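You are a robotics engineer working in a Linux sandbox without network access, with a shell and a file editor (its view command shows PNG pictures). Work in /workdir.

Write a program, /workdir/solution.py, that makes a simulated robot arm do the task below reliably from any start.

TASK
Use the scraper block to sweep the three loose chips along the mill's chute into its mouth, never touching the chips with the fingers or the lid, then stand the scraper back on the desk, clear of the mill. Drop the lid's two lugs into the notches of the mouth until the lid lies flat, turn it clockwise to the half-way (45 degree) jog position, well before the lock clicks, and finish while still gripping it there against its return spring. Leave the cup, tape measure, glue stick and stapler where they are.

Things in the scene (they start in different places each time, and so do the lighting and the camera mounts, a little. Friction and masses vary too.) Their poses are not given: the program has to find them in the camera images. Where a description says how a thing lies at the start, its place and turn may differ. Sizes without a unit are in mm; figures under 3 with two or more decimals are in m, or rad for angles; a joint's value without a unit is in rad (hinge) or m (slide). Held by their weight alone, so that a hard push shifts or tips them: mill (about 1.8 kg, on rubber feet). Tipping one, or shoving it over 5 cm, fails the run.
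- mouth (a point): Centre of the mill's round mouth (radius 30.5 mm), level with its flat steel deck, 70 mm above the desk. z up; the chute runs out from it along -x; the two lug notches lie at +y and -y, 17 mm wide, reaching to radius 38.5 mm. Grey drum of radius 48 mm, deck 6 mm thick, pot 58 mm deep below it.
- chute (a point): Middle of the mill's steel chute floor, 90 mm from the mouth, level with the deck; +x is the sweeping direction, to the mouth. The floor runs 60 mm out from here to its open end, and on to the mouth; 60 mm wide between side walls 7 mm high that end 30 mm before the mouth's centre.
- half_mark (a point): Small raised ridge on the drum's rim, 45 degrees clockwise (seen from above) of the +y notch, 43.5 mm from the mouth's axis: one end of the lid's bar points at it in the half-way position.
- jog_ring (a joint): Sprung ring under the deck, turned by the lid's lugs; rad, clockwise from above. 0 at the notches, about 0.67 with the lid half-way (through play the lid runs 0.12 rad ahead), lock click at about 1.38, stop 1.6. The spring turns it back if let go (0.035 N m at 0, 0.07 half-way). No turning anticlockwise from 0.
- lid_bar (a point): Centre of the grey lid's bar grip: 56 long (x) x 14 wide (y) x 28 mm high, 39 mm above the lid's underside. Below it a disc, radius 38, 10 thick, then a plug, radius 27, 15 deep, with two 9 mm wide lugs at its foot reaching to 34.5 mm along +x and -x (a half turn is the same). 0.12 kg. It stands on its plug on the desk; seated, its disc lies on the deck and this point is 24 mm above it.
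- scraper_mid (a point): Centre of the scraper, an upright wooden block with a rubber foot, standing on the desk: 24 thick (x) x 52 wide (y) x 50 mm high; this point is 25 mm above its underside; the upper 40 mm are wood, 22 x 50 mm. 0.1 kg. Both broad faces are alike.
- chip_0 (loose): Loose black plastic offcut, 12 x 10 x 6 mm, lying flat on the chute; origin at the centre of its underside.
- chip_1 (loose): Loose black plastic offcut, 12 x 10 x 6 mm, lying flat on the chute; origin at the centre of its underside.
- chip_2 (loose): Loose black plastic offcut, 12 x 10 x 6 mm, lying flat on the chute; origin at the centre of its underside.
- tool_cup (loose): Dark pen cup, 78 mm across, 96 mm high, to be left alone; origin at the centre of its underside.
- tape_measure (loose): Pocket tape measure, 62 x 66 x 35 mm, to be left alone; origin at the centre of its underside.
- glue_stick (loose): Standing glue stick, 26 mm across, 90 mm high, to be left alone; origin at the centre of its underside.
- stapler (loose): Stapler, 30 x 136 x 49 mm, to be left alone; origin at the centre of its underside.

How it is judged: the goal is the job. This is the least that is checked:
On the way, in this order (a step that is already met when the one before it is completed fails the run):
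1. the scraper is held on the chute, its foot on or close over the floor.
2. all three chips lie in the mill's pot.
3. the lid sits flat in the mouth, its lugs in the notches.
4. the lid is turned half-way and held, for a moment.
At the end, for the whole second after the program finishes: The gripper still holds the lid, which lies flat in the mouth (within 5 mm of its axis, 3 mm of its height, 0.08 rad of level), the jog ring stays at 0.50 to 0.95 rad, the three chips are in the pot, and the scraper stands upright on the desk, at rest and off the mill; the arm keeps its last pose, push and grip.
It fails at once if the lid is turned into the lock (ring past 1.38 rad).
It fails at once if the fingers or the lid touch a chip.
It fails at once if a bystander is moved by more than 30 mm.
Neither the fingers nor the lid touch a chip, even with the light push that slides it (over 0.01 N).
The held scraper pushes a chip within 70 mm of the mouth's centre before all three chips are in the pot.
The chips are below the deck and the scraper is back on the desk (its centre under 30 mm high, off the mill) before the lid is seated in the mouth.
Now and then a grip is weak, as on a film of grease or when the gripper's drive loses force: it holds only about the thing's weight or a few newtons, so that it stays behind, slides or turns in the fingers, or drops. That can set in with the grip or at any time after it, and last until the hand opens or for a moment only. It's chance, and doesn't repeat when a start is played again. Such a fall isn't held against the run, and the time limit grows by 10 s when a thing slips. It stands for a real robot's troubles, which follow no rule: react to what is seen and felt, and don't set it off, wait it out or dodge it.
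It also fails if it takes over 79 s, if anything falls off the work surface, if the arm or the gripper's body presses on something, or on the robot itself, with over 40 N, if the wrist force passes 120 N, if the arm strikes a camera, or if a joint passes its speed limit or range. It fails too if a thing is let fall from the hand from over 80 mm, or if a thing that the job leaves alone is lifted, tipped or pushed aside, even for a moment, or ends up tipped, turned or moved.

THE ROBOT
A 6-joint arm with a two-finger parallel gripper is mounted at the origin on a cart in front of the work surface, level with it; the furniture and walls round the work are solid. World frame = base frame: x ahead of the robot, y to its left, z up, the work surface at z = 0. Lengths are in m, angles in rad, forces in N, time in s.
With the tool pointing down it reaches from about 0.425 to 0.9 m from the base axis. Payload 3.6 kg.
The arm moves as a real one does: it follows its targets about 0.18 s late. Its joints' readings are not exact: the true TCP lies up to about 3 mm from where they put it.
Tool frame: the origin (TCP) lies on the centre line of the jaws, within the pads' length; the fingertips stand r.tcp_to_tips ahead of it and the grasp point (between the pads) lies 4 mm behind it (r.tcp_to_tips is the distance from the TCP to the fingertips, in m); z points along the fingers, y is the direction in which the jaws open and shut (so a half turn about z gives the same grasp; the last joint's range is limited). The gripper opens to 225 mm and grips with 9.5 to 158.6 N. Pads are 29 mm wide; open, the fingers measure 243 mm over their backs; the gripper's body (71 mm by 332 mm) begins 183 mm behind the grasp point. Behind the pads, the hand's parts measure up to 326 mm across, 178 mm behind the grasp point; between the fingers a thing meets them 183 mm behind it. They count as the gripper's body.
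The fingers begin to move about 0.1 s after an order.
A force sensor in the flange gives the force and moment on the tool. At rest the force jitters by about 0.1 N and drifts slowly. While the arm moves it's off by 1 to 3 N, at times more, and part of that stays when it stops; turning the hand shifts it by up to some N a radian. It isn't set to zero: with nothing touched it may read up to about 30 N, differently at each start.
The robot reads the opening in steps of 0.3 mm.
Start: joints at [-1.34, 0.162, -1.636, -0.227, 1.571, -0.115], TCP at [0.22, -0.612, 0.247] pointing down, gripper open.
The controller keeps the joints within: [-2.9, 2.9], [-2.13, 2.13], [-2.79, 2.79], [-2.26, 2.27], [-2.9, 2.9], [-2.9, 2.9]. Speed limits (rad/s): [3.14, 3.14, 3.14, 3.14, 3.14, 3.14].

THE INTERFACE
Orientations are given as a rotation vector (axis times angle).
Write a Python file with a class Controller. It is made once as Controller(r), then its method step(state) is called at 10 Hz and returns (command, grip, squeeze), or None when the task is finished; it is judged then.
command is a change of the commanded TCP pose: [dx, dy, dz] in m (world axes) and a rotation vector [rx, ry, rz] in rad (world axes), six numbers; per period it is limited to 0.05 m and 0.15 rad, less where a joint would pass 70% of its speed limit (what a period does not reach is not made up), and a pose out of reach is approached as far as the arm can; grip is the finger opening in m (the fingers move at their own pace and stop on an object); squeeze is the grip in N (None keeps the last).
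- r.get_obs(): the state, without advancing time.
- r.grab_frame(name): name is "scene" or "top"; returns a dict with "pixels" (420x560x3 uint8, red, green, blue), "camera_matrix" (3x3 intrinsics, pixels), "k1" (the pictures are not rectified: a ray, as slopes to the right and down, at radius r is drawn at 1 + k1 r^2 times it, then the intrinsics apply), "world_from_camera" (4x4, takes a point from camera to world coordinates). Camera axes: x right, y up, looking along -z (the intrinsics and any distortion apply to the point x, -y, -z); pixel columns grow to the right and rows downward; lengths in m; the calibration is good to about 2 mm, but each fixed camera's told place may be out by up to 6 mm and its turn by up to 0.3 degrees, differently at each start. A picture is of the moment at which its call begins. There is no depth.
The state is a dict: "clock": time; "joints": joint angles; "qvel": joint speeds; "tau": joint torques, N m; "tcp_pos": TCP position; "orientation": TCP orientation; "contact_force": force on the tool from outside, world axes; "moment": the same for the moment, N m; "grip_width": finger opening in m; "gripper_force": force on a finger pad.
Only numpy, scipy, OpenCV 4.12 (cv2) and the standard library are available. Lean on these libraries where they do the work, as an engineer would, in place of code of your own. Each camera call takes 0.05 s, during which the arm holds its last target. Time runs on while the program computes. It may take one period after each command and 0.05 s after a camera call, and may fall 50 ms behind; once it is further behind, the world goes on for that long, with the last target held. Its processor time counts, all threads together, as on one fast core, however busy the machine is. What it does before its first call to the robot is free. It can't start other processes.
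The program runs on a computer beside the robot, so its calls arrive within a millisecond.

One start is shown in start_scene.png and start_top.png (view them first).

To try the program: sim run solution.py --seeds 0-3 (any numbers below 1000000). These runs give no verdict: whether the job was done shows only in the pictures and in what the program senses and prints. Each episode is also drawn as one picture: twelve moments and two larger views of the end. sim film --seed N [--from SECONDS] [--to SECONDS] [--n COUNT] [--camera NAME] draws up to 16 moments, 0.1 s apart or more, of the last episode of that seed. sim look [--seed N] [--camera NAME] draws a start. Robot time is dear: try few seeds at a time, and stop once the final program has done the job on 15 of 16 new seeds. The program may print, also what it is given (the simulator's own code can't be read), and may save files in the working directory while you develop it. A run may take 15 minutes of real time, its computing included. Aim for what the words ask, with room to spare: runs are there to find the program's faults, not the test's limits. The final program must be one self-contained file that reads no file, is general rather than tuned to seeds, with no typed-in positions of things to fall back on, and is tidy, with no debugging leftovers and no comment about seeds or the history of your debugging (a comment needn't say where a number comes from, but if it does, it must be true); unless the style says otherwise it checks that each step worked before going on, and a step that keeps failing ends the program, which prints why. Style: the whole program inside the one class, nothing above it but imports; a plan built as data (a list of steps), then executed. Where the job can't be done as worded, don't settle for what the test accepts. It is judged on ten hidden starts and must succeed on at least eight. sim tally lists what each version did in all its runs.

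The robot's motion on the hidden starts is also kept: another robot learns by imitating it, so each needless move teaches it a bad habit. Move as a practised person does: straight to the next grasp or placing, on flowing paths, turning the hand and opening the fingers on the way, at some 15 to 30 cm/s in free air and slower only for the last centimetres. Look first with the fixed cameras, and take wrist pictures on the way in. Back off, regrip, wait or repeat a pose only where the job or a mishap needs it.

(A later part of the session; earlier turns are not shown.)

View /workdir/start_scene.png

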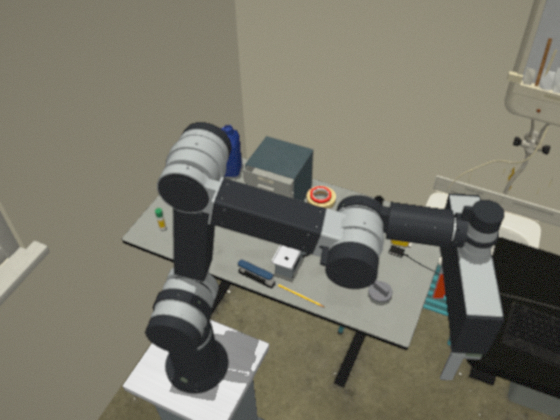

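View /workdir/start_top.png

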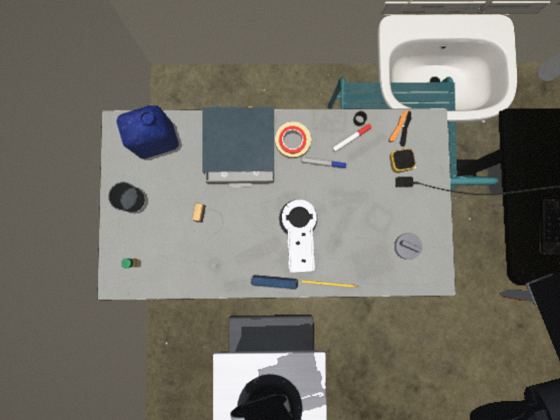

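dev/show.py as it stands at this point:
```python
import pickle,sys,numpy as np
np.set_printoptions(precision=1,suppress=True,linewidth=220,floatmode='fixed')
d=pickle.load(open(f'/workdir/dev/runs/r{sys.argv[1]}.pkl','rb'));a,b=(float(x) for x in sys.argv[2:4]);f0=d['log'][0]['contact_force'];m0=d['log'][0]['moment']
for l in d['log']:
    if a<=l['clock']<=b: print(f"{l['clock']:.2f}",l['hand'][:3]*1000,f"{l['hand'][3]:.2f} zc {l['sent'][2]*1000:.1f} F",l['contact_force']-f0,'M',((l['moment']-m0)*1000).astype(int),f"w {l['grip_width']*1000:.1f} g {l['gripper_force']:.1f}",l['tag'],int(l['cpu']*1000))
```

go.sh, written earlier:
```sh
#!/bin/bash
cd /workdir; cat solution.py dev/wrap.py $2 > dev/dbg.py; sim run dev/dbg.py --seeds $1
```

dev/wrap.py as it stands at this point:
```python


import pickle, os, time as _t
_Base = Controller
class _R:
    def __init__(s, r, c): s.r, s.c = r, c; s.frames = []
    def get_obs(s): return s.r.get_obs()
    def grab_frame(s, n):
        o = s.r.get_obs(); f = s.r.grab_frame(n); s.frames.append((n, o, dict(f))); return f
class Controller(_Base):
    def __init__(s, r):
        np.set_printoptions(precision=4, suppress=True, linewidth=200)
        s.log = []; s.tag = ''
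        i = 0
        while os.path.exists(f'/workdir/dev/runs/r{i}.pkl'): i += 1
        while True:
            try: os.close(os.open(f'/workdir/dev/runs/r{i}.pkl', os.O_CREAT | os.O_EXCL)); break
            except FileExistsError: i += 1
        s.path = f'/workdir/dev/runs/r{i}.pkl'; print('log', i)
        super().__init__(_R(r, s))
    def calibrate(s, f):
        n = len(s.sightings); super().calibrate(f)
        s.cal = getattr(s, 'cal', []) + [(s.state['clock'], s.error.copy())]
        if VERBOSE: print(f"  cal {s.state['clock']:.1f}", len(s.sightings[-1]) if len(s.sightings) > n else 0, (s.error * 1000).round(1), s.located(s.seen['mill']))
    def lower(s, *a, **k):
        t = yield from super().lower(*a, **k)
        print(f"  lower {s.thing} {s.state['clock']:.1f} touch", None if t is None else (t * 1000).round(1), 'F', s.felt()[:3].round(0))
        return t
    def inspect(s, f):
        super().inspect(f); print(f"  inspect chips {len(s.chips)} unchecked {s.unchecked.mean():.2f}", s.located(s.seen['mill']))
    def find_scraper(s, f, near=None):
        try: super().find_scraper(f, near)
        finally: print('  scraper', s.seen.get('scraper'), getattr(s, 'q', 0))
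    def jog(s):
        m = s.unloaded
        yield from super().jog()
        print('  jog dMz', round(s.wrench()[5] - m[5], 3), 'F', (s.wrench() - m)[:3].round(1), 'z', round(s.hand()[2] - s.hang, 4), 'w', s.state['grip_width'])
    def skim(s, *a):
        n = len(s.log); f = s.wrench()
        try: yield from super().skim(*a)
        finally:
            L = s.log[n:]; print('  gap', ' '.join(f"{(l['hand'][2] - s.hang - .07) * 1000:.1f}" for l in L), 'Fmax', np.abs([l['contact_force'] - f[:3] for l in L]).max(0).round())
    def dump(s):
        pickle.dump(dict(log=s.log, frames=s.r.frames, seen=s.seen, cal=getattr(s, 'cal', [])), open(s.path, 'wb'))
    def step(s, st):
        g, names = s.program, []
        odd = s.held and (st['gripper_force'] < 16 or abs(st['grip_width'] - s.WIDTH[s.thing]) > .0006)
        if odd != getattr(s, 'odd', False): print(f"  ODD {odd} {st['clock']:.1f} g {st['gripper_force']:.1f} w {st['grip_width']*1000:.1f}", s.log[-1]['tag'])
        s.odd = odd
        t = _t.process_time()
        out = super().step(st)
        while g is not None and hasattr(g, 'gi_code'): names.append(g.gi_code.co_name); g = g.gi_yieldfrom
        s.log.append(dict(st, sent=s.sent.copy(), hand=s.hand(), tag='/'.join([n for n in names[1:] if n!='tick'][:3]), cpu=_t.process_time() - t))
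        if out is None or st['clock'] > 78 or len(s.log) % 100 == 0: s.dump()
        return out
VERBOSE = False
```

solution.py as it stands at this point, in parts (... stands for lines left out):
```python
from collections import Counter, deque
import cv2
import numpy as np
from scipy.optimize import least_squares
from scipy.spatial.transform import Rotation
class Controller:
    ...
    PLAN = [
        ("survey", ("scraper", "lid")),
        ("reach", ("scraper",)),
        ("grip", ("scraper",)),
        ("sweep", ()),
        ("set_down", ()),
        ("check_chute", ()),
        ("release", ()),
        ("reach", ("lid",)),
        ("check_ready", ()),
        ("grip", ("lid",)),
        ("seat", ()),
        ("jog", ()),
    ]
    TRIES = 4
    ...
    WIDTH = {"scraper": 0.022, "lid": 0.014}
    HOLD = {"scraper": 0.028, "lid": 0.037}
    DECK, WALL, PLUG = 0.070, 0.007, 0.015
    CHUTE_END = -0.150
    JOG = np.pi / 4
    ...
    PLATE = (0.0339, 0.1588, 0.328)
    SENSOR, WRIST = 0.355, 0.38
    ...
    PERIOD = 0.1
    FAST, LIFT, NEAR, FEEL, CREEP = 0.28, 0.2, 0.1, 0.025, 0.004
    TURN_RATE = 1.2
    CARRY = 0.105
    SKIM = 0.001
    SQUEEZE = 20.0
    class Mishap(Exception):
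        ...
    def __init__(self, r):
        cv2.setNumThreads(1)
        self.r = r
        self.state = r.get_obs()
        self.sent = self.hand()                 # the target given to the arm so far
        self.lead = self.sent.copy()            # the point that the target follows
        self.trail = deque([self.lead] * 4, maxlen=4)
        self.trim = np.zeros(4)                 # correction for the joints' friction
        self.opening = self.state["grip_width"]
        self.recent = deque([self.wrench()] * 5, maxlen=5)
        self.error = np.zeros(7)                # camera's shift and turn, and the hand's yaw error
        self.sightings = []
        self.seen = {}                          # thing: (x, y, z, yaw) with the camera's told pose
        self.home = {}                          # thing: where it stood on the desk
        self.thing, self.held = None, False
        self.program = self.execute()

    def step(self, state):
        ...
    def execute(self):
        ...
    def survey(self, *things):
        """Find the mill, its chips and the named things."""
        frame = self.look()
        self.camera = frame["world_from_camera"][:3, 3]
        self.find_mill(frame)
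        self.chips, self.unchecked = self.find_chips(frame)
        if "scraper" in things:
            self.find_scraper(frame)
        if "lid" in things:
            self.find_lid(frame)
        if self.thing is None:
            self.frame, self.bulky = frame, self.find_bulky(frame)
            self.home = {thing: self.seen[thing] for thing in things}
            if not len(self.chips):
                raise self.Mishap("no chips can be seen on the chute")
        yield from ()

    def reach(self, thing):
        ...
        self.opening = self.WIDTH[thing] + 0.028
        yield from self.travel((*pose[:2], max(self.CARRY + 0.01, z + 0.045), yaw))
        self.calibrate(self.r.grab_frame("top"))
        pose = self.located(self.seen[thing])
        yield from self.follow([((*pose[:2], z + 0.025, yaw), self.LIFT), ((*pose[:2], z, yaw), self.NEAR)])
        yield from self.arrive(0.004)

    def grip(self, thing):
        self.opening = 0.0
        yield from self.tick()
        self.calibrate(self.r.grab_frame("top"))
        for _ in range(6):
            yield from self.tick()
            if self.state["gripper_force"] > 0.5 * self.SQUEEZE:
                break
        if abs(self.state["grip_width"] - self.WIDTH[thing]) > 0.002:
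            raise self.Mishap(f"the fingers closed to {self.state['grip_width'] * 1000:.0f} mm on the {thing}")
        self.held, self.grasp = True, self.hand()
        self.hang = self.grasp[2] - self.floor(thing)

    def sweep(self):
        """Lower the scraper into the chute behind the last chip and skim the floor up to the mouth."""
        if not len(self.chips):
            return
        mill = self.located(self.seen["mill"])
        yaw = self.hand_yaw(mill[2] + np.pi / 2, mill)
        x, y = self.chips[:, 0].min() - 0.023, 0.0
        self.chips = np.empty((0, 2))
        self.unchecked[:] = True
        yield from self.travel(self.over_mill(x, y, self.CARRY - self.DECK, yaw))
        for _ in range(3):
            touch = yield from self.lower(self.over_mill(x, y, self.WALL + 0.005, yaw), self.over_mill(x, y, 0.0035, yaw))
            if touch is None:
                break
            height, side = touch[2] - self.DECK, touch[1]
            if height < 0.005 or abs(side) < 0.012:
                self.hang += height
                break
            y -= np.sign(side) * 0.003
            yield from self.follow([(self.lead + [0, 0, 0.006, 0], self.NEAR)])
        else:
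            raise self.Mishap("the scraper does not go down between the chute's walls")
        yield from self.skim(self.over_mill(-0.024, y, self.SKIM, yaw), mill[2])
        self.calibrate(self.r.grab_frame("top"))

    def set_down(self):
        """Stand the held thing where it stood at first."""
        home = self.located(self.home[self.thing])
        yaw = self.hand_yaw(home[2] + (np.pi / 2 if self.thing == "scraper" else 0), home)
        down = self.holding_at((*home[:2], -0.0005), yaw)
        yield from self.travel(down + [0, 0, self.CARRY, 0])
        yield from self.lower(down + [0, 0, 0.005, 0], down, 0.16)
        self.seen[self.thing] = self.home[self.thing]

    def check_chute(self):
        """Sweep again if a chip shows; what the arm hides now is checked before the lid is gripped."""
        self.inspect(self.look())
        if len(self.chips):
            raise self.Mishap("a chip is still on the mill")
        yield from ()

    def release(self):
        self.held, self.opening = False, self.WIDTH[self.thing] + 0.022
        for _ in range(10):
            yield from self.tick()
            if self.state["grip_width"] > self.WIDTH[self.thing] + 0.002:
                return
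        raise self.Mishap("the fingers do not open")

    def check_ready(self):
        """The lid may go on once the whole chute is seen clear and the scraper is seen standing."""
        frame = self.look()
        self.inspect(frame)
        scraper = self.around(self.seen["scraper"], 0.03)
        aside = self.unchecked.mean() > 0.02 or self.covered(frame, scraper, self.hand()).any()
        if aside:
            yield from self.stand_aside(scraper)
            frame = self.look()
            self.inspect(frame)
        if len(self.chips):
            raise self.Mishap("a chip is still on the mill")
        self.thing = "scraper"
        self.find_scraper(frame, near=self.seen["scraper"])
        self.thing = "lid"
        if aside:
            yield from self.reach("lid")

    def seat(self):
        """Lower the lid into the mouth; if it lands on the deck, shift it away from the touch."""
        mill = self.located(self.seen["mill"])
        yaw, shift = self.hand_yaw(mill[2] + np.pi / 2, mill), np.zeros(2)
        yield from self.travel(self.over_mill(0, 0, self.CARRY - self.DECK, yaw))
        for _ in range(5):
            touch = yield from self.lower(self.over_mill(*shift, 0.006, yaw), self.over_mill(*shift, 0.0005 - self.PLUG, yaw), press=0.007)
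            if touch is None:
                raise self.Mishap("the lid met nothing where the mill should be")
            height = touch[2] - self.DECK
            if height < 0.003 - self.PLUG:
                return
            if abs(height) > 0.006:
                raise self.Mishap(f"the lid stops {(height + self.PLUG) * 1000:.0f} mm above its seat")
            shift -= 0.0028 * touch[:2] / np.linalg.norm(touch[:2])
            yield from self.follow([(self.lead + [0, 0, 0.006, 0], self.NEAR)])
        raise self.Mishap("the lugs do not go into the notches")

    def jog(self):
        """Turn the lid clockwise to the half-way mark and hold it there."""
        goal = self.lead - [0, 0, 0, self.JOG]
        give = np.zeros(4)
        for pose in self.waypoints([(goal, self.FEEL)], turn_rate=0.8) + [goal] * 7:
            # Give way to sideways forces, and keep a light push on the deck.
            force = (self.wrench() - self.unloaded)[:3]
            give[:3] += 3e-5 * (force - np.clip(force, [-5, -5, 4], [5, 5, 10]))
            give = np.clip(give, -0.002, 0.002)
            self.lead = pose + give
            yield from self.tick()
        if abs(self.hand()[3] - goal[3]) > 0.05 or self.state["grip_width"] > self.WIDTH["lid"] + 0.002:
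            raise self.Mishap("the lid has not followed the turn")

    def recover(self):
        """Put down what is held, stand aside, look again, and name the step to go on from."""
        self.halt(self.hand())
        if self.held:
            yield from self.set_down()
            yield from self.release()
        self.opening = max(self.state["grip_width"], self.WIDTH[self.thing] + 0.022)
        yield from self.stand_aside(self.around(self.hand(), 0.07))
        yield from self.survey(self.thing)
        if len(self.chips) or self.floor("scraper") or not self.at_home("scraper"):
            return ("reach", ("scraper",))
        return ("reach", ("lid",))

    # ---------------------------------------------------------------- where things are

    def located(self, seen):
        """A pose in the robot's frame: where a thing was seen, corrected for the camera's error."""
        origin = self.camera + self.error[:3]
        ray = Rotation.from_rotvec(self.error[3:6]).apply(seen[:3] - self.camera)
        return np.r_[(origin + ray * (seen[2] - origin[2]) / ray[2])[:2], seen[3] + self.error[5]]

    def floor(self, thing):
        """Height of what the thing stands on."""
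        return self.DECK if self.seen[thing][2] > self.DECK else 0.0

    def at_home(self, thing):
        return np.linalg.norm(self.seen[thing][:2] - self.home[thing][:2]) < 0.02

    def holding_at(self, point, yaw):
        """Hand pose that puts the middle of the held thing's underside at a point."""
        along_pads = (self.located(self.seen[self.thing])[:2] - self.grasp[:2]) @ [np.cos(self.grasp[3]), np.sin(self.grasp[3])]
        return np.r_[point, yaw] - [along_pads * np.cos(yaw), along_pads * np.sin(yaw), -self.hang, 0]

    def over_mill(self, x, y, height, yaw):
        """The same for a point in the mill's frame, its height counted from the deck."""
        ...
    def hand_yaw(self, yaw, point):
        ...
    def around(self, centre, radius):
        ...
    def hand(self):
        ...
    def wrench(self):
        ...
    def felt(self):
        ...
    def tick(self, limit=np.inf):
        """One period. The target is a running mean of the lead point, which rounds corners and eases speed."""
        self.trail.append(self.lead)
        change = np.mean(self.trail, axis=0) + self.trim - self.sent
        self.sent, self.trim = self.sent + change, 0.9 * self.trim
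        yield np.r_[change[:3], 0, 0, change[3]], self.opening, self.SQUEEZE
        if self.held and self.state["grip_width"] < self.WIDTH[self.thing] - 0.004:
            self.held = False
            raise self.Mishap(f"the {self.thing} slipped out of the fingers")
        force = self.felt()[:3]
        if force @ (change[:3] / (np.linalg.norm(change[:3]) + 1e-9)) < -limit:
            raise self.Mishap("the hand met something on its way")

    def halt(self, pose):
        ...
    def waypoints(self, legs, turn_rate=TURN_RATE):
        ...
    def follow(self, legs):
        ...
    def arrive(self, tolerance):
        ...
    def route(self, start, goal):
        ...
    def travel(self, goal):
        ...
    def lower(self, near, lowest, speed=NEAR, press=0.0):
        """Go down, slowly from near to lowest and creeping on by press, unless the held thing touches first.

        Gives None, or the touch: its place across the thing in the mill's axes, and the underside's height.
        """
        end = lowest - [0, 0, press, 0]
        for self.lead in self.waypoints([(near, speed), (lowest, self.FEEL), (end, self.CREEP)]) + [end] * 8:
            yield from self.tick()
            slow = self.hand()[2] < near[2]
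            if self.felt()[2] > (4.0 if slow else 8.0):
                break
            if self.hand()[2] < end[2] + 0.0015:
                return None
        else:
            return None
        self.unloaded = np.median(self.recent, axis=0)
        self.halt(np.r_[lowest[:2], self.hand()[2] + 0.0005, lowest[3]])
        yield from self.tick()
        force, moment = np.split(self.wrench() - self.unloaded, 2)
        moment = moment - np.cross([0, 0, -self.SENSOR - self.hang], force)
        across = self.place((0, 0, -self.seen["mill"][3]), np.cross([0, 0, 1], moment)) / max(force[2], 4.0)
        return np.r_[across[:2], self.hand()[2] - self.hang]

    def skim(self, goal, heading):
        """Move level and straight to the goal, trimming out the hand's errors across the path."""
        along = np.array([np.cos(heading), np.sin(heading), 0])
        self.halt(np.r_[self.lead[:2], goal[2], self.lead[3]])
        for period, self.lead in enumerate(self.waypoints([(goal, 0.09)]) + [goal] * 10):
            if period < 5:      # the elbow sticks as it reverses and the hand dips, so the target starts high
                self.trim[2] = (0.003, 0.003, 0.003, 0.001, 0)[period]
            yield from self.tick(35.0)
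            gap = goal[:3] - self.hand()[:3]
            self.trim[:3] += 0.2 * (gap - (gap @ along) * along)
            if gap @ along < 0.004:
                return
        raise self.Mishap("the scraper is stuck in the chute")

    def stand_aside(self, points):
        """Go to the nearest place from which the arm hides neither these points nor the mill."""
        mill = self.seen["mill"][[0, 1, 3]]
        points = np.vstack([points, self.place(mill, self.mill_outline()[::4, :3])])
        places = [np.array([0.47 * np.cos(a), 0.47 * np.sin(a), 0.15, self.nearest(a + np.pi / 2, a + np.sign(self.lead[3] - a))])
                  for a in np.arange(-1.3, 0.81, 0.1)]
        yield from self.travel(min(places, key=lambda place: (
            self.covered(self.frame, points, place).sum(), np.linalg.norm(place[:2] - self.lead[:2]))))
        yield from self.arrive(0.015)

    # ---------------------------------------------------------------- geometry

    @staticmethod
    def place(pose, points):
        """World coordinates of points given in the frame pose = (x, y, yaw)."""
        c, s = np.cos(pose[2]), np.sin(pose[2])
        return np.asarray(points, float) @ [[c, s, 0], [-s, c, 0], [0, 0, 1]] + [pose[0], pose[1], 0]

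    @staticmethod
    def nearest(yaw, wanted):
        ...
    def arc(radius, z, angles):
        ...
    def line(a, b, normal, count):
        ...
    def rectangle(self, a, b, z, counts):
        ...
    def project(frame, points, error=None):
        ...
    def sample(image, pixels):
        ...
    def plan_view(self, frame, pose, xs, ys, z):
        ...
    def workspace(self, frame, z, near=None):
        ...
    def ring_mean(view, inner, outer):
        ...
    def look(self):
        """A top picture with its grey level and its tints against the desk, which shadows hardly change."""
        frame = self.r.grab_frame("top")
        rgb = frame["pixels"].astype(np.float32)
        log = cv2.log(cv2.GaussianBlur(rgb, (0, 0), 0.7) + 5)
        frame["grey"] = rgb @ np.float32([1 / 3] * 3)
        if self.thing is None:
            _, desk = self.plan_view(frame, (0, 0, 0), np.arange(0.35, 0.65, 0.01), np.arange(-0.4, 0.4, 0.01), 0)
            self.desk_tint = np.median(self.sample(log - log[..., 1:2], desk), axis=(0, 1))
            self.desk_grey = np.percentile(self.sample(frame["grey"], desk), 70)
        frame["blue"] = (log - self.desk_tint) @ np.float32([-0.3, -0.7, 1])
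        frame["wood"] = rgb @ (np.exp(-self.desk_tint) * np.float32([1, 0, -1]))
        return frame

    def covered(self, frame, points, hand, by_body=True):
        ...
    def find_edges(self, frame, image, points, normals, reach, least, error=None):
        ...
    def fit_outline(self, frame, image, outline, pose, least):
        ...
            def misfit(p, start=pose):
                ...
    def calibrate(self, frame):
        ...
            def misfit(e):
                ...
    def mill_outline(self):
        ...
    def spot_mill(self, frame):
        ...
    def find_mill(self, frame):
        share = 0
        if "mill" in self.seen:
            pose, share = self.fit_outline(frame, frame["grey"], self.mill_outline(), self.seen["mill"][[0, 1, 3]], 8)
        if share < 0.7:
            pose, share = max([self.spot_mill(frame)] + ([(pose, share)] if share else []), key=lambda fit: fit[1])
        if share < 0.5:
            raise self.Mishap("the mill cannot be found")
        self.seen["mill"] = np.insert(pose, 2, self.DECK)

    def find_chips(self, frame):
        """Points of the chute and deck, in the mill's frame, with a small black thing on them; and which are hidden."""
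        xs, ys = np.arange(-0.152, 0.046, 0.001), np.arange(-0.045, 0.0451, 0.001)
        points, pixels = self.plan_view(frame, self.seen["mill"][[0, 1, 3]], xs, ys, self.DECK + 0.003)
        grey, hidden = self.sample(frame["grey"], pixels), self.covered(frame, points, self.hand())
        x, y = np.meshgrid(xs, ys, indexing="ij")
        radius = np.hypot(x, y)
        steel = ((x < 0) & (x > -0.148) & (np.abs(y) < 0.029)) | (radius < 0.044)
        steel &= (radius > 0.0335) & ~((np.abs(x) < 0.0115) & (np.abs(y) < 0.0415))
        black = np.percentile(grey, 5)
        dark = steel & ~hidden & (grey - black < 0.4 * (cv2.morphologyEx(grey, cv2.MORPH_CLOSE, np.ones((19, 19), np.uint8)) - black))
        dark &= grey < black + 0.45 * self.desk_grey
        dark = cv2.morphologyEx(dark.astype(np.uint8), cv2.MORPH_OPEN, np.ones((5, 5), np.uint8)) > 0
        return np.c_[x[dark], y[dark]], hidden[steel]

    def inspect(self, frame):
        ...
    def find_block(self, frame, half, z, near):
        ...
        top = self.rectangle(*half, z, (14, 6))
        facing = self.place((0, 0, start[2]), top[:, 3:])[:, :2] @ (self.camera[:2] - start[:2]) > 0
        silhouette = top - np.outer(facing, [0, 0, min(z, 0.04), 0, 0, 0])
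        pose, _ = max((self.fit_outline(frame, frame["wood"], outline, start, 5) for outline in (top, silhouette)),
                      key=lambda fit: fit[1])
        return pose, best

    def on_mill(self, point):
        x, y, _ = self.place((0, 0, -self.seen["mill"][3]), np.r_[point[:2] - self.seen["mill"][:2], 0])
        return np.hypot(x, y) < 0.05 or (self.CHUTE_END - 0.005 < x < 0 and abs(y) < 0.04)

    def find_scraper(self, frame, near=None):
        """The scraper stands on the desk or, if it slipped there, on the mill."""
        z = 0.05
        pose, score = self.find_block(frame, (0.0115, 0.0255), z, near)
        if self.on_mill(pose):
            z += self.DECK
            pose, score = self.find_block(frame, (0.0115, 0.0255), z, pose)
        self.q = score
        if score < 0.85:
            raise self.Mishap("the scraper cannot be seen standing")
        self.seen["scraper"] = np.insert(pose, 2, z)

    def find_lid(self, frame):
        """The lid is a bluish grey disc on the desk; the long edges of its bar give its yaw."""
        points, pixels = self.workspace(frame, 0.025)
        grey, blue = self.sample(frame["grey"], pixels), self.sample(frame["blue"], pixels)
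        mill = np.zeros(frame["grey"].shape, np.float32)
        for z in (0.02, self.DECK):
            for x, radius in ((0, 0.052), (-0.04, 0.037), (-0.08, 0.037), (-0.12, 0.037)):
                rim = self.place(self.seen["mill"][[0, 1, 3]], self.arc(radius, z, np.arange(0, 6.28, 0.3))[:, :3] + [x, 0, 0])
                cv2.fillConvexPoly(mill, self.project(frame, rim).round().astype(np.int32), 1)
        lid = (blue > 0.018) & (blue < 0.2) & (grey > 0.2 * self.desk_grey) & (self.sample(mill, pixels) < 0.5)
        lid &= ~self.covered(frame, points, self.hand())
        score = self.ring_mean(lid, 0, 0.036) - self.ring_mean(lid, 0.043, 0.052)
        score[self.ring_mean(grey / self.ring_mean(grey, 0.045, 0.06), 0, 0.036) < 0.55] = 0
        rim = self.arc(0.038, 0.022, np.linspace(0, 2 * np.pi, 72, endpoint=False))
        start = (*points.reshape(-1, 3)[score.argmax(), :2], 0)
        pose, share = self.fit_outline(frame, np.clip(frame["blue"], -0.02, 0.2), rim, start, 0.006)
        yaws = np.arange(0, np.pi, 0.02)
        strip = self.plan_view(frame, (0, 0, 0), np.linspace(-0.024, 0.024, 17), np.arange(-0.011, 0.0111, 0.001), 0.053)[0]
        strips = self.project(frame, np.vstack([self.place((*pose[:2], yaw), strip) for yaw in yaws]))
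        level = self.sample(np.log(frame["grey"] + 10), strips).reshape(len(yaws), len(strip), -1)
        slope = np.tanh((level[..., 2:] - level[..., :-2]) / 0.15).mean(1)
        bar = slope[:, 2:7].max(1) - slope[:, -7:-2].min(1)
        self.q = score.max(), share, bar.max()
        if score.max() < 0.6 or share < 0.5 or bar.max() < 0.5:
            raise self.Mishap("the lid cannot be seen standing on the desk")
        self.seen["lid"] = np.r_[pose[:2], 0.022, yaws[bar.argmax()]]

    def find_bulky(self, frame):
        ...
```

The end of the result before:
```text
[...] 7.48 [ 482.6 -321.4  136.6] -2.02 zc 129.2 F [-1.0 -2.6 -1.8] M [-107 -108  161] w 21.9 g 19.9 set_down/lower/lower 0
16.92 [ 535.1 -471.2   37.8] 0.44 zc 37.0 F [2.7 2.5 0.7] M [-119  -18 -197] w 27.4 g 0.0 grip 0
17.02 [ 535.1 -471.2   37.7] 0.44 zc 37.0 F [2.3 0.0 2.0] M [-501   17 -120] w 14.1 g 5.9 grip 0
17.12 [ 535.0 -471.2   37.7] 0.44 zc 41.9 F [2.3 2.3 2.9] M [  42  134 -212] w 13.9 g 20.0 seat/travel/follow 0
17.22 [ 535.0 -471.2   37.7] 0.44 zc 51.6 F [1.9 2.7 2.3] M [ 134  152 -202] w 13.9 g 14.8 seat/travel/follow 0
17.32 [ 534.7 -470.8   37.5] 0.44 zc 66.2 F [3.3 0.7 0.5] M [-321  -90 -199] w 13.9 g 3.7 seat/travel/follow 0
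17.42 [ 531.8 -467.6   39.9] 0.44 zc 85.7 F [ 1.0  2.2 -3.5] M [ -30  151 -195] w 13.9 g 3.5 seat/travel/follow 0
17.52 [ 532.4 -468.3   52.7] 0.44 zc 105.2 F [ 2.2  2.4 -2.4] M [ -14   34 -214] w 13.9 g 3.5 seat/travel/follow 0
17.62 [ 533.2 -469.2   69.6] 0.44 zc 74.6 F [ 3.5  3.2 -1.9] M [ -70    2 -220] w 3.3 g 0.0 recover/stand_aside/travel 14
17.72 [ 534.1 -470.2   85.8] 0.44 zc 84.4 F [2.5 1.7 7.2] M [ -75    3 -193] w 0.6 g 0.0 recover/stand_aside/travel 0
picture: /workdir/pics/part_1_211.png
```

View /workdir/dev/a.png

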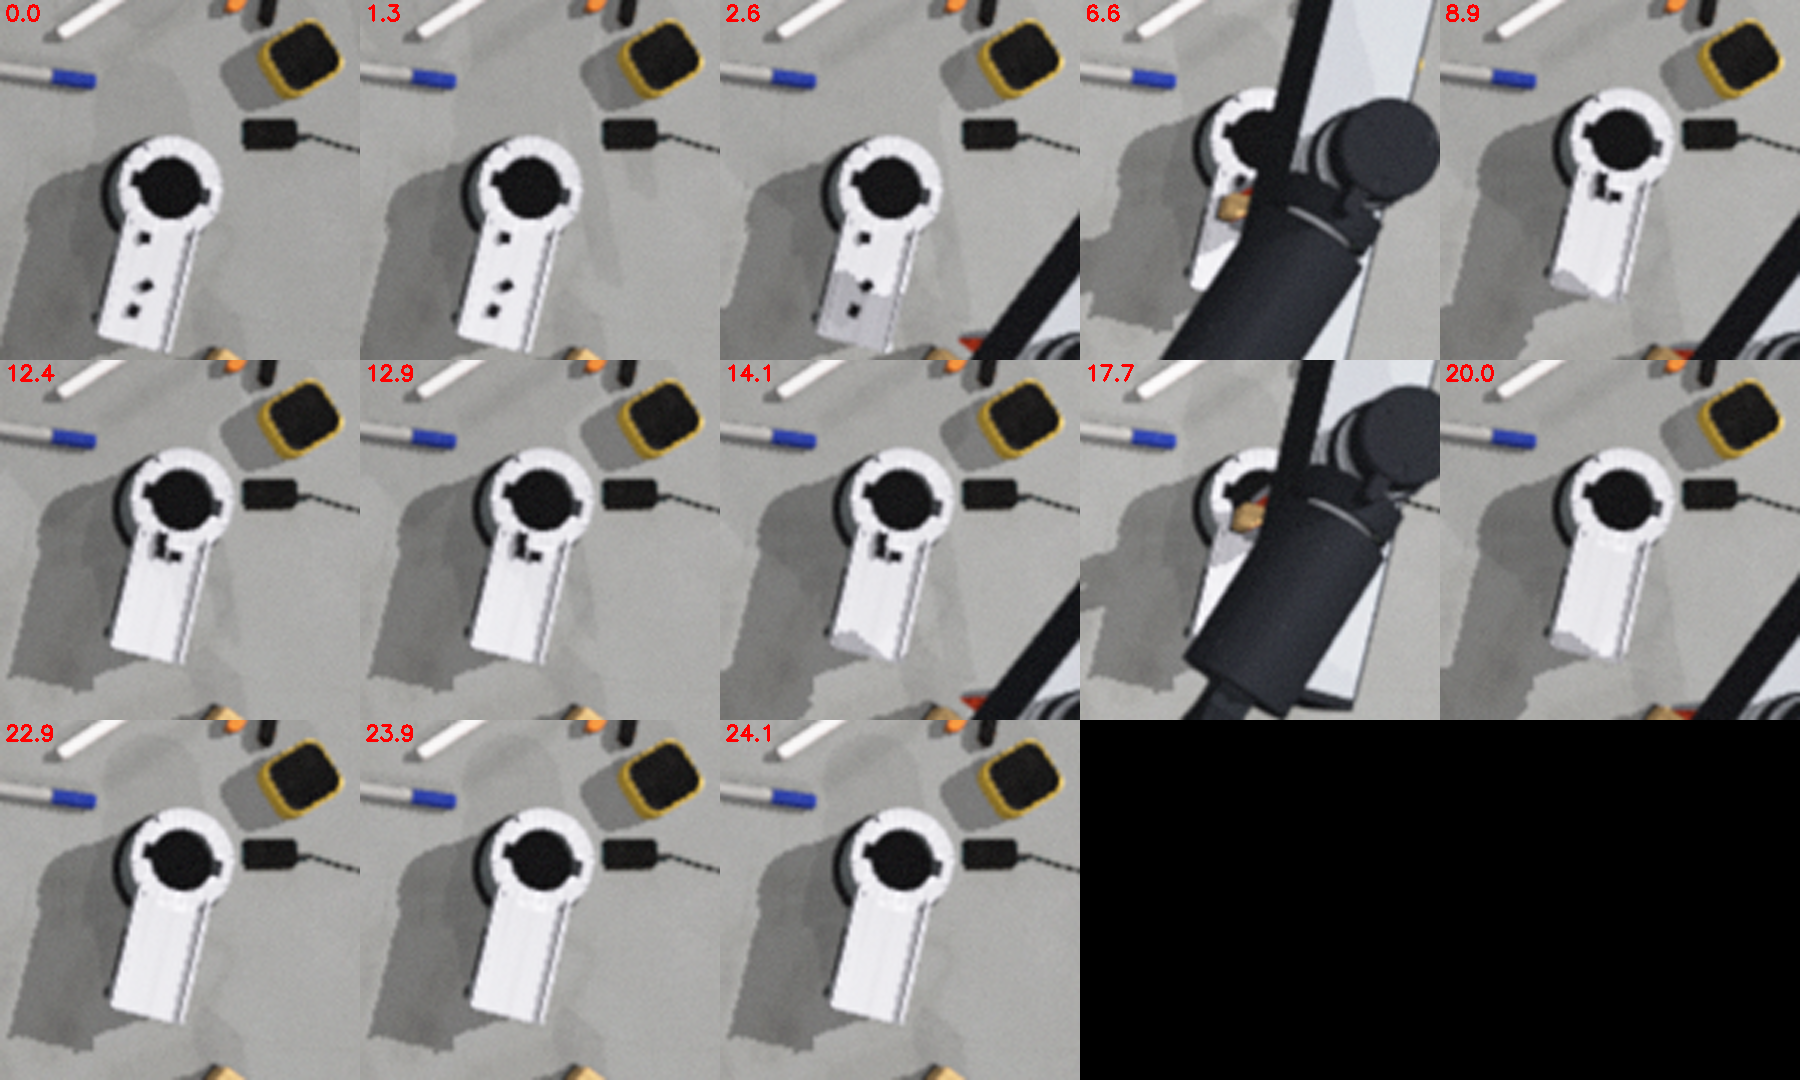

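```bash
cd /workdir; python3 - <<'E'
s=open('solution.py').read()
def rep(a,b):
    global s
    assert s.count(a)==1,a
    s=s.replace(a,b)
def between(a,b,new):
    global s
    i=s.index(a);j=s.index(b,i);s=s[:i]+new+s[j:]
rep("        self.thing, self.held = None, False\n","""        self.thing = None                       # the thing being handled
        self.held = self.weak = self.lifted = self.seated = False
""")
between("    def grip(self","    def check_chute",'''    def grip(self, thing):
        yield from self.close()
        self.lifted, self.grasp = False, self.hand()
        self.hang = self.grasp[2] - self.floor(thing)       # the TCP's height over the thing's underside

    def sweep(self):
        """Lower the scraper into the chute behind the last chip and skim the floor up to the mouth."""
        if not len(self.chips):
            return
        mill = self.located(self.seen["mill"])
        yaw = self.hand_yaw(mill[2] + np.pi / 2, mill)
        x, y = min(self.chips[:, 0].min() - 0.023, -0.06), 0.0
        yield from self.travel(self.over_mill(x, y, self.CARRY - self.DECK, yaw))
        self.unchecked[:] = True
        for _ in range(3):
            touch = yield from self.lower(self.over_mill(x, y, self.WALL + 0.005, yaw), self.over_mill(x, y, 0.0035, yaw))
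            if touch is None:
                break
            side, height = touch[1], touch[2] - self.DECK
            if height < 0.005 or abs(side) < 0.012:         # on the floor already: it has slid down in the fingers
                self.hang += height
                break
            y -= np.sign(side) * 0.003                      # on a wall
            yield from self.follow([(self.lead + [0, 0, 0.006, 0], self.NEAR)])
        else:
            raise self.Mishap("the scraper does not go down between the chute's walls")
        yield from self.skim(self.over_mill(-0.024, y, self.SKIM, yaw), mill[2])
        if self.weak:
            yield from self.release()
            yield from self.close()
        else:
            self.calibrate(self.r.grab_frame("top"))

    def set_down(self):
        """Stand the held thing where it stood at first."""
        home = self.located(self.home[self.thing])
        yaw = self.hand_yaw(home[2] + (np.pi / 2 if self.thing == "scraper" else 0), home)
        down = self.holding_at((*home[:2], -0.0005), yaw)
        if np.linalg.norm(down[:2] - self.lead[:2]) > 0.01:
            yield from self.travel(down + [0, 0, self.CARRY, 0])
        yield from self.lower(down + [0, 0, 0.005, 0], down, 0.16)

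''')
rep('''        self.held, self.opening = False, self.WIDTH[self.thing] + 0.022
''','''        self.held, self.weak, self.opening = False, False, self.WIDTH[self.thing] + 0.022
''')
rep('''self.state["grip_width"] > self.WIDTH[self.thing] + 0.002:
                return''','''self.state["grip_width"] > self.WIDTH[self.thing] + 0.005:
                return''')
rep('scraper = self.around(self.seen["scraper"], 0.03)','scraper = self.around(self.home["scraper"], 0.03)')
rep('near=self.seen["scraper"]','near=self.home["scraper"]')
between("    def seat(self","    # ---------------------------------------------------------------- where",'''    def seat(self):
        """Lower the lid into the mouth; if it lands on the deck, shift it away from the touch."""
        mill = self.located(self.seen["mill"])
        yaw, shift = self.hand_yaw(mill[2] + np.pi / 2, mill), np.zeros(2)
        yield from self.travel(self.over_mill(0, 0, self.CARRY - self.DECK, yaw))
        for _ in range(4):
            home = self.over_mill(*shift, 0.0005 - self.PLUG, yaw)
            touch = yield from self.lower(self.over_mill(*shift, 0.006, yaw), home, press=0.007)
            if touch is None:
                raise self.Mishap("the lid met nothing where the mill should be")
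            proud = touch[2] - (self.DECK - self.PLUG)
            if proud < 0.002 and not self.weak:
                self.seated, self.notch = True, self.lead
                return
            if proud < 0.007:       # in the mouth, but it may have moved in the fingers: let it settle
                yield from self.release()
                yield from self.follow([(home, self.FEEL)])
                yield from self.arrive(0.002)
                yield from self.close()
                self.seated, self.notch = True, self.lead
                return
            if proud > self.PLUG + 0.006:
                break
            shift -= 0.0028 * touch[:2] / np.linalg.norm(touch[:2])
            yield from self.follow([(self.lead + [0, 0, 0.006, 0], self.NEAR)])
        raise self.Mishap(f"the lid stops {proud * 1000:.0f} mm above its seat")

    def jog(self):
        """Turn the lid clockwise to the half-way mark and hold it there."""
        goal, give = self.notch - [0, 0, 0, self.JOG], np.zeros(4)
        for pose in self.waypoints([(goal, self.FEEL)], turn_rate=0.8) + [goal] * 7:
            # Give way to sideways forces, and keep a light push on the deck.
            force = (self.wrench() - self.unloaded)[:3]
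            give[:3] += 4e-5 * (force - np.clip(force, [-5, -5, 4], [5, 5, 10]))
            give = np.clip(give, -0.002, 0.002)
            self.lead = pose + give
            yield from self.tick()
        if self.weak or self.state["grip_width"] > self.WIDTH["lid"] + 0.002:
            raise self.Mishap("the fingers do not hold the lid firmly")
        if abs(self.hand()[3] - goal[3]) > 0.05 or abs(self.hand()[2] - goal[2]) > 0.003:
            raise self.Mishap("the lid is not at the half-way mark")

    def recover(self):
        """Take a fresh grip, after another look if the thing may have moved; names the step to go on from."""
        self.halt(self.hand())
        if self.seated or (self.held and not self.lifted):
            yield from self.follow([(self.notch if self.seated else self.grasp, self.NEAR)])
            yield from self.arrive(0.003)
            yield from self.release()
            if not self.seated:
                return ("grip", (self.thing,))
            yield from self.close()
            return ("jog", ())
        if self.held:
            yield from self.set_down()
            yield from self.release()
        self.opening = max(self.state["grip_width"], self.WIDTH[self.thing] + 0.022)
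        yield from self.stand_aside(self.around(self.hand(), 0.07))
        yield from self.survey(self.thing)
        return ("reach", ("scraper" if len(self.chips) or not self.at_home("scraper") else "lid",))

''')
rep("return np.linalg.norm(self.seen[thing][:2] - self.home[thing][:2]) < 0.02","return np.linalg.norm(self.seen[thing][:3] - self.home[thing][:3]) < 0.02")
rep('''        yield np.r_[change[:3], 0, 0, change[3]], self.opening, self.SQUEEZE
        if self.held and self.state["grip_width"] < self.WIDTH[self.thing] - 0.004:
            self.held = False
            raise self.Mishap(f"the {self.thing} slipped out of the fingers")
        force = self.felt()[:3]
        if force @ (change[:3] / (np.linalg.norm(change[:3]) + 1e-9)) < -limit:
            raise self.Mishap("the hand met something on its way")
''','''        yield np.r_[change[:3], 0, 0, change[3]], self.opening, self.SQUEEZE * (2 if self.weak else 1)
        if self.held:
            self.watch_grip()
        if self.felt()[:3] @ change[:3] < -limit * (np.linalg.norm(change[:3]) + 1e-6):
            raise self.Mishap("the hand met something on its way")

    def watch_grip(self):
        if self.state["grip_width"] < self.WIDTH[self.thing] - 0.004:
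            self.held = self.weak = False
            raise self.Mishap(f"the {self.thing} slipped out of the fingers")
        self.lifted |= self.hand()[2] > self.grasp[2] + 0.012
        if not self.weak and self.state["gripper_force"] < 0.5 * self.SQUEEZE:
            self.weak = True
            if not self.lifted:
                raise self.Mishap(f"the grip on the {self.thing} is weak")

    def close(self):
        """Close the fingers on the thing; the hand stands still meanwhile, so its picture is taken too."""
        self.opening = 0.0
        yield from self.tick()
        self.calibrate(self.r.grab_frame("top"))
        for _ in range(6):
            yield from self.tick()
            if self.state["gripper_force"] > 0.8 * self.SQUEEZE:
                break
        if abs(self.state["grip_width"] - self.WIDTH[self.thing]) > 0.002:
            raise self.Mishap(f"the fingers closed to {self.state['grip_width'] * 1000:.0f} mm on the {self.thing}")
        self.held = True
''')
rep('''        end = lowest - [0, 0, press, 0]
''','''        end = lowest - [0, 0, press, 0]
''')
between("    def skim(self","    def stand_aside",'''    def skim(self, goal, heading):
        """Move straight to the goal just over the floor: a rubber foot pressed on it would drag the mill."""
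        along, free = np.array([np.cos(heading), np.sin(heading), 0]), np.median(self.recent, axis=0)
        free = free if self.wrench()[2] - self.unloaded[2] < 4 else self.unloaded
        pressed = free is self.unloaded
        self.halt(np.r_[self.lead[:2], goal[2], self.lead[3]])
        dragged = 0.0
        for period in range(50):
            if period < 5:      # the elbow sticks as it reverses and the hand dips, so the target starts high
                self.trim[2] = (0.003, 0.003, 0.003, 0.001, 0)[period]
            if pressed:
                goal[2] = max(goal[2], self.hand()[2] + self.SKIM)
                self.trim[2] = 0.003
                self.halt(np.r_[self.sent[:2] - self.trim[:2], goal[2], goal[3]])
            else:
                self.lead = self.waypoints([(goal, 0.09)])[0]
            before = self.hand()[:3]
            yield from self.tick()
            force, gap = (self.wrench() - free)[:3], goal[:3] - self.hand()[:3]
            self.trim[:3] += 0.2 * (gap - (gap @ along) * along)
            pressed = force[2] > 8
            dragged += (force @ along < -7) * (self.hand()[:3] - before) @ along
            if dragged > 0.018:
                break
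            if gap @ along < 0.004:
                return
        raise self.Mishap("the scraper catches in the chute")

''')
rep('''        along, free = np.array([np.cos(heading), np.sin(heading), 0]), np.median(self.recent, axis=0)
        free = free if self.wrench()[2] - self.unloaded[2] < 4 else self.unloaded
        pressed = free is self.unloaded
''','''        along = np.array([np.cos(heading), np.sin(heading), 0])
''')
rep("        dragged = 0.0\n","        dragged = 0.0\n")
rep("            if pressed:\n","            if self.wrench()[2] - self.unloaded[2] > 8:\n")
rep("            pressed = force[2] > 8\n","")
rep("(self.wrench() - free)[:3], goal","(self.wrench() - self.unloaded)[:3], goal")
rep('''            yield from self.tick()
            slow = self.hand()[2] < near[2]
''','''            yield from self.tick()
            self.unloaded = np.median(self.recent, axis=0)
            slow = self.hand()[2] < near[2]
''')
rep('''            return None
        self.unloaded = np.median(self.recent, axis=0)
''','''            return None
''')
rep("        black = np.percentile(grey, 5)\n","        if self.thing is None:\n            self.black = np.median(grey[radius < 0.025])\n        black = self.black\n")
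rep('''        if self.thing is None:
            self.frame, self.bulky''','''        if self.floor("scraper"):       # it may hide chips ahead of it
            self.chips = np.vstack([self.chips, self.in_mill(self.seen["scraper"]) + [0.02, 0]])
        if self.thing is None:
            self.frame, self.bulky''')
between("    def on_mill","    def find_scraper",'''    def in_mill(self, seen):
        """Where a thing that was seen lies in the mill's frame."""
        return self.place((0, 0, -self.seen["mill"][3]), seen[:3] - self.seen["mill"][:3])[:2]

''')
rep('''        if self.on_mill(pose):
''','''        x, y = self.in_mill(self.camera + (np.r_[pose[:2], z] - self.camera) * (1 - self.DECK / (self.camera[2] - z)))
        if np.hypot(x, y) < 0.048 or (self.CHUTE_END < x < 0 and abs(y) < 0.035):
''')
rep("        self.q = score\n","")
rep("        self.q = score.max(), share, bar.max()\n","")
rep("        if share < 0.7:\n","        if share < 0.65:\n")
open('solution.py','w').write(s)
s=open('dev/wrap.py').read()
s=s.replace("        try: super().find_scraper(f, near)\n        finally: print('  scraper', s.seen.get('scraper'), getattr(s, 'q', 0))","        super().find_scraper(f, near)\n        if VERBOSE: print('  scraper', s.seen['scraper'])")
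s=s.replace("        print(f\"  lower","        if t is not None: print(f\"  lower").replace("s.located(s.seen['mill']))\n    def find_scraper","'mill moved', ((s.seen['mill'] - s.m0) * 1000).round(1))\n    def find_scraper")
s=s.replace("    def dump(s):","    def find_mill(s, f):\n        super().find_mill(f); s.m0 = getattr(s, 'm0', s.seen['mill'])\n    def dump(s):")
open('dev/wrap.py','w').write(s)
E
cat > dev/inj1.py <<'E'

_D = Controller
class Controller(_D):
    # misjudge the mill's place and the scraper's height in the hand, to exercise the touch corrections
    def over_mill(s, x, y, h, yaw):
        if s.thing == 'lid': return super().over_mill(x + ERR[0], y + ERR[1], h, yaw)
        return super().over_mill(x, y + ERR[2], h, yaw)
    def grip(s, t):
        yield from super().grip(t)
        s.hang -= SAG[t]
E
(cat dev/inj1.py; echo "ERR=(.005,.003,.006);SAG=dict(scraper=0,lid=0)") > dev/i.py; dev/go.sh 211 dev/i.py
(cat dev/inj1.py; echo "ERR=(0,0,0);SAG=dict(scraper=.003,lid=.004)") > dev/i.py; dev/go.sh 211 dev/i.py
(cat dev/inj1.py; echo "ERR=(-.001,-.006,0);SAG=dict(scraper=.012,lid=0)") > dev/i.py; dev/go.sh 203 dev/i.py
python3 dev/show.py 16 0 30 | awk '$NF>70'
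```

```text
seed 211: ran (20.55 s, 0.15 s of it while the program computed)
  peaks (forces smoothed over 0.04 s; joint_speed as a share of its limit): {'wrist_N': 55.95, 'joint_speed': 0.4}
  printed:
    log 21
      gap 4.7 4.4 3.1 0.8 0.3 -0.1 -0.4 -0.5 -0.7 -0.9 -1.0 -1.0 -0.9 -1.0 -1.0 -1.0 -1.0 -1.0 -1.0 -1.0 -1.0 -1.1 -1.1 -1.1 -1.1 -1.1 -1.1 -1.1 -1.1 -1.2 -1.1 -1.2 -1.2 -1.2 -1.2 -1.2 -1.2 -1.3 -1.2 -1.2 -1.2 -1.2 -1.2 -1.2 -1.2 -1.2 -1.2 -1.2 -1.2 -1.2 Fmax [29. 14. 46.]
    10.0 s, sweep: the scraper catches in the chute
    10.2 s, recover: the hand met something on its way
    10.4 s, recover: the hand met something on its way
      gap 4.4 4.1 2.9 1.0 0.4 0.1 -0.2 -0.2 Fmax [26. 11. 43.]
    18.9 s, sweep: the scraper catches in the chute
    19.1 s, recover: the hand met something on its way
    19.2 s, recover: the hand met something on its way
    Stopped: recover failed 4 times.
seed 211 drawn, picture: /workdir/pics/film_25_211.png
1 run
seed 211: ran (26.42 s, 0.12 s of it while the program computed)
  peaks (forces smoothed over 0.04 s; joint_speed as a share of its limit): {'wrist_N': 49.12, 'joint_speed': 0.4}
  printed:
    log 22
      gap 4.9 4.3 3.2 2.6 2.5 2.5 2.5 2.5 2.5 2.5 2.5 2.4 2.5 2.5 2.5 2.4 2.5 2.5 2.5 2.5 2.5 2.5 2.5 2.5 2.5 2.5 2.5 2.4 2.5 2.5 2.5 2.5 2.5 2.4 2.4 2.4 2.4 2.4 2.4 2.4 2.4 2.4 2.5 2.4 2.4 2.4 2.4 2.5 2.4 2.5 Fmax [27. 19. 40.]
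    9.9 s, sweep: the scraper catches in the chute
    10.1 s, recover: the hand met something on its way
      lower scraper 12.0 touch [ -9.2 -24.7   2.2] F [-4. 12. 25.]
      gap 4.9 4.3 3.2 2.6 2.6 2.6 2.6 2.6 2.6 2.7 2.6 2.6 2.6 2.7 2.7 2.6 2.6 2.6 2.6 2.6 2.6 2.6 2.6 2.6 2.6 2.6 2.6 2.6 2.6 2.6 2.6 2.6 2.6 2.6 2.6 2.6 2.6 2.6 2.6 2.7 2.6 2.6 2.6 2.6 2.6 2.6 2.6 2.6 2.6 2.6 Fmax [30. 10. 45.]
    22.5 s, sweep: the scraper catches in the chute
    22.7 s, recover: the hand met something on its way
    22.9 s, recover: the hand met something on its way
      lower scraper 24.8 touch [  3.4 -15.6   2.4] F [-9. 14. 32.]
    25.1 s, recover: the hand met something on its way
    Stopped: recover failed 4 times.
seed 211 drawn, picture: /workdir/pics/film_26_211.png
1 run
seed 203: ran (42.5 s)
  peaks (forces smoothed over 0.04 s; joint_speed as a share of its limit): {'wrist_N': 46.77, 'joint_speed': 0.4}
  printed:
    log 23
      lower scraper 6.8 touch [ 9.2 -1.7 78.9] F [-24.   8.  38.]
      gap 0.0 -0.0 -0.1 -0.0 0.0 0.0 0.0 0.0 -0.0 0.0 -0.0 -0.0 -0.0 0.0 -0.0 -0.0 -0.0 -0.0 -0.0 -0.0 -0.0 -0.0 -0.1 -0.0 -0.1 -0.1 -0.1 -0.1 -0.1 -0.1 -0.2 -0.1 -0.1 -0.2 -0.2 -0.2 -0.2 -0.2 -0.2 -0.3 -0.2 -0.3 -0.3 -0.3 -0.3 -0.3 -0.3 -0.3 -0.6 -0.6 Fmax [31. 13. 26.]
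    11.8 s, sweep: the scraper catches in the chute
    11.9 s, recover: the hand met something on its way
      lower scraper 20.8 touch [ 4.3 -5.2 84.6] F [-9. -2. 14.]
      gap 0.0 -0.1 0.0 0.1 0.0 -0.0 -0.0 -0.1 -0.3 -0.4 -0.5 -0.5 -0.6 -0.6 -0.6 -0.2 1.5 2.5 2.6 2.4 2.2 2.0 1.9 1.9 1.8 1.8 1.9 2.2 2.6 3.1 3.4 Fmax [16.  7. 15.]
      inspect chips 0 unchecked 0.00 mill moved [-4.2 -2.5  0.  46.6]
      inspect chips 0 unchecked 0.00 mill moved [-4.2 -2.5  0.  46.6]
      lower lid 32.8 touch [ 32.6 -33.3  68.1] F [-4.  6. 21.]
      lower lid 33.9 touch [ 23.8 -30.3  65.9] F [-2.  6. 10.]
      lower lid 35.0 touch [ 21.6 -60.7  63.2] F [ 0.  7. 13.]
      lower lid 36.2 touch [-24.   18.2  61.2] F [-1.  1. 13.]
      ODD True 38.5 g 21.3 w 15.0 jog/jog
    39.5 s, jog: the fingers do not hold the lid firmly
    39.7 s, recover: the hand met something on its way
      ODD False 40.1 g 19.8 w 14.1 recover/follow
    40.8 s, recover: the fingers closed to 24 mm on the lid
    41.2 s, recover: the fingers closed to 24 mm on the lid
    Stopped: recover failed 4 times.
seed 203 drawn, picture: /workdir/pics/film_27_203.png
1 run
0.00 [ 220.3 -611.3  246.0] -1.23 zc 243.7 F [0.0 0.0 0.0] M [0 0 0] w 224.9 g 0.0 reach/travel/follow 1056
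10.47 [ 538.6 -445.6   29.4] -1.67 zc 28.2 F [-0.8 -1.0 -0.8] M [ -8  39 -67] w 21.9 g 20.0 release 82
14.28 [497.9 134.3  40.1] 0.03 zc 37.0 F [-0.7  2.2 -0.5] M [ 39 -29 143] w 42.1 g 0.0 grip 82
```

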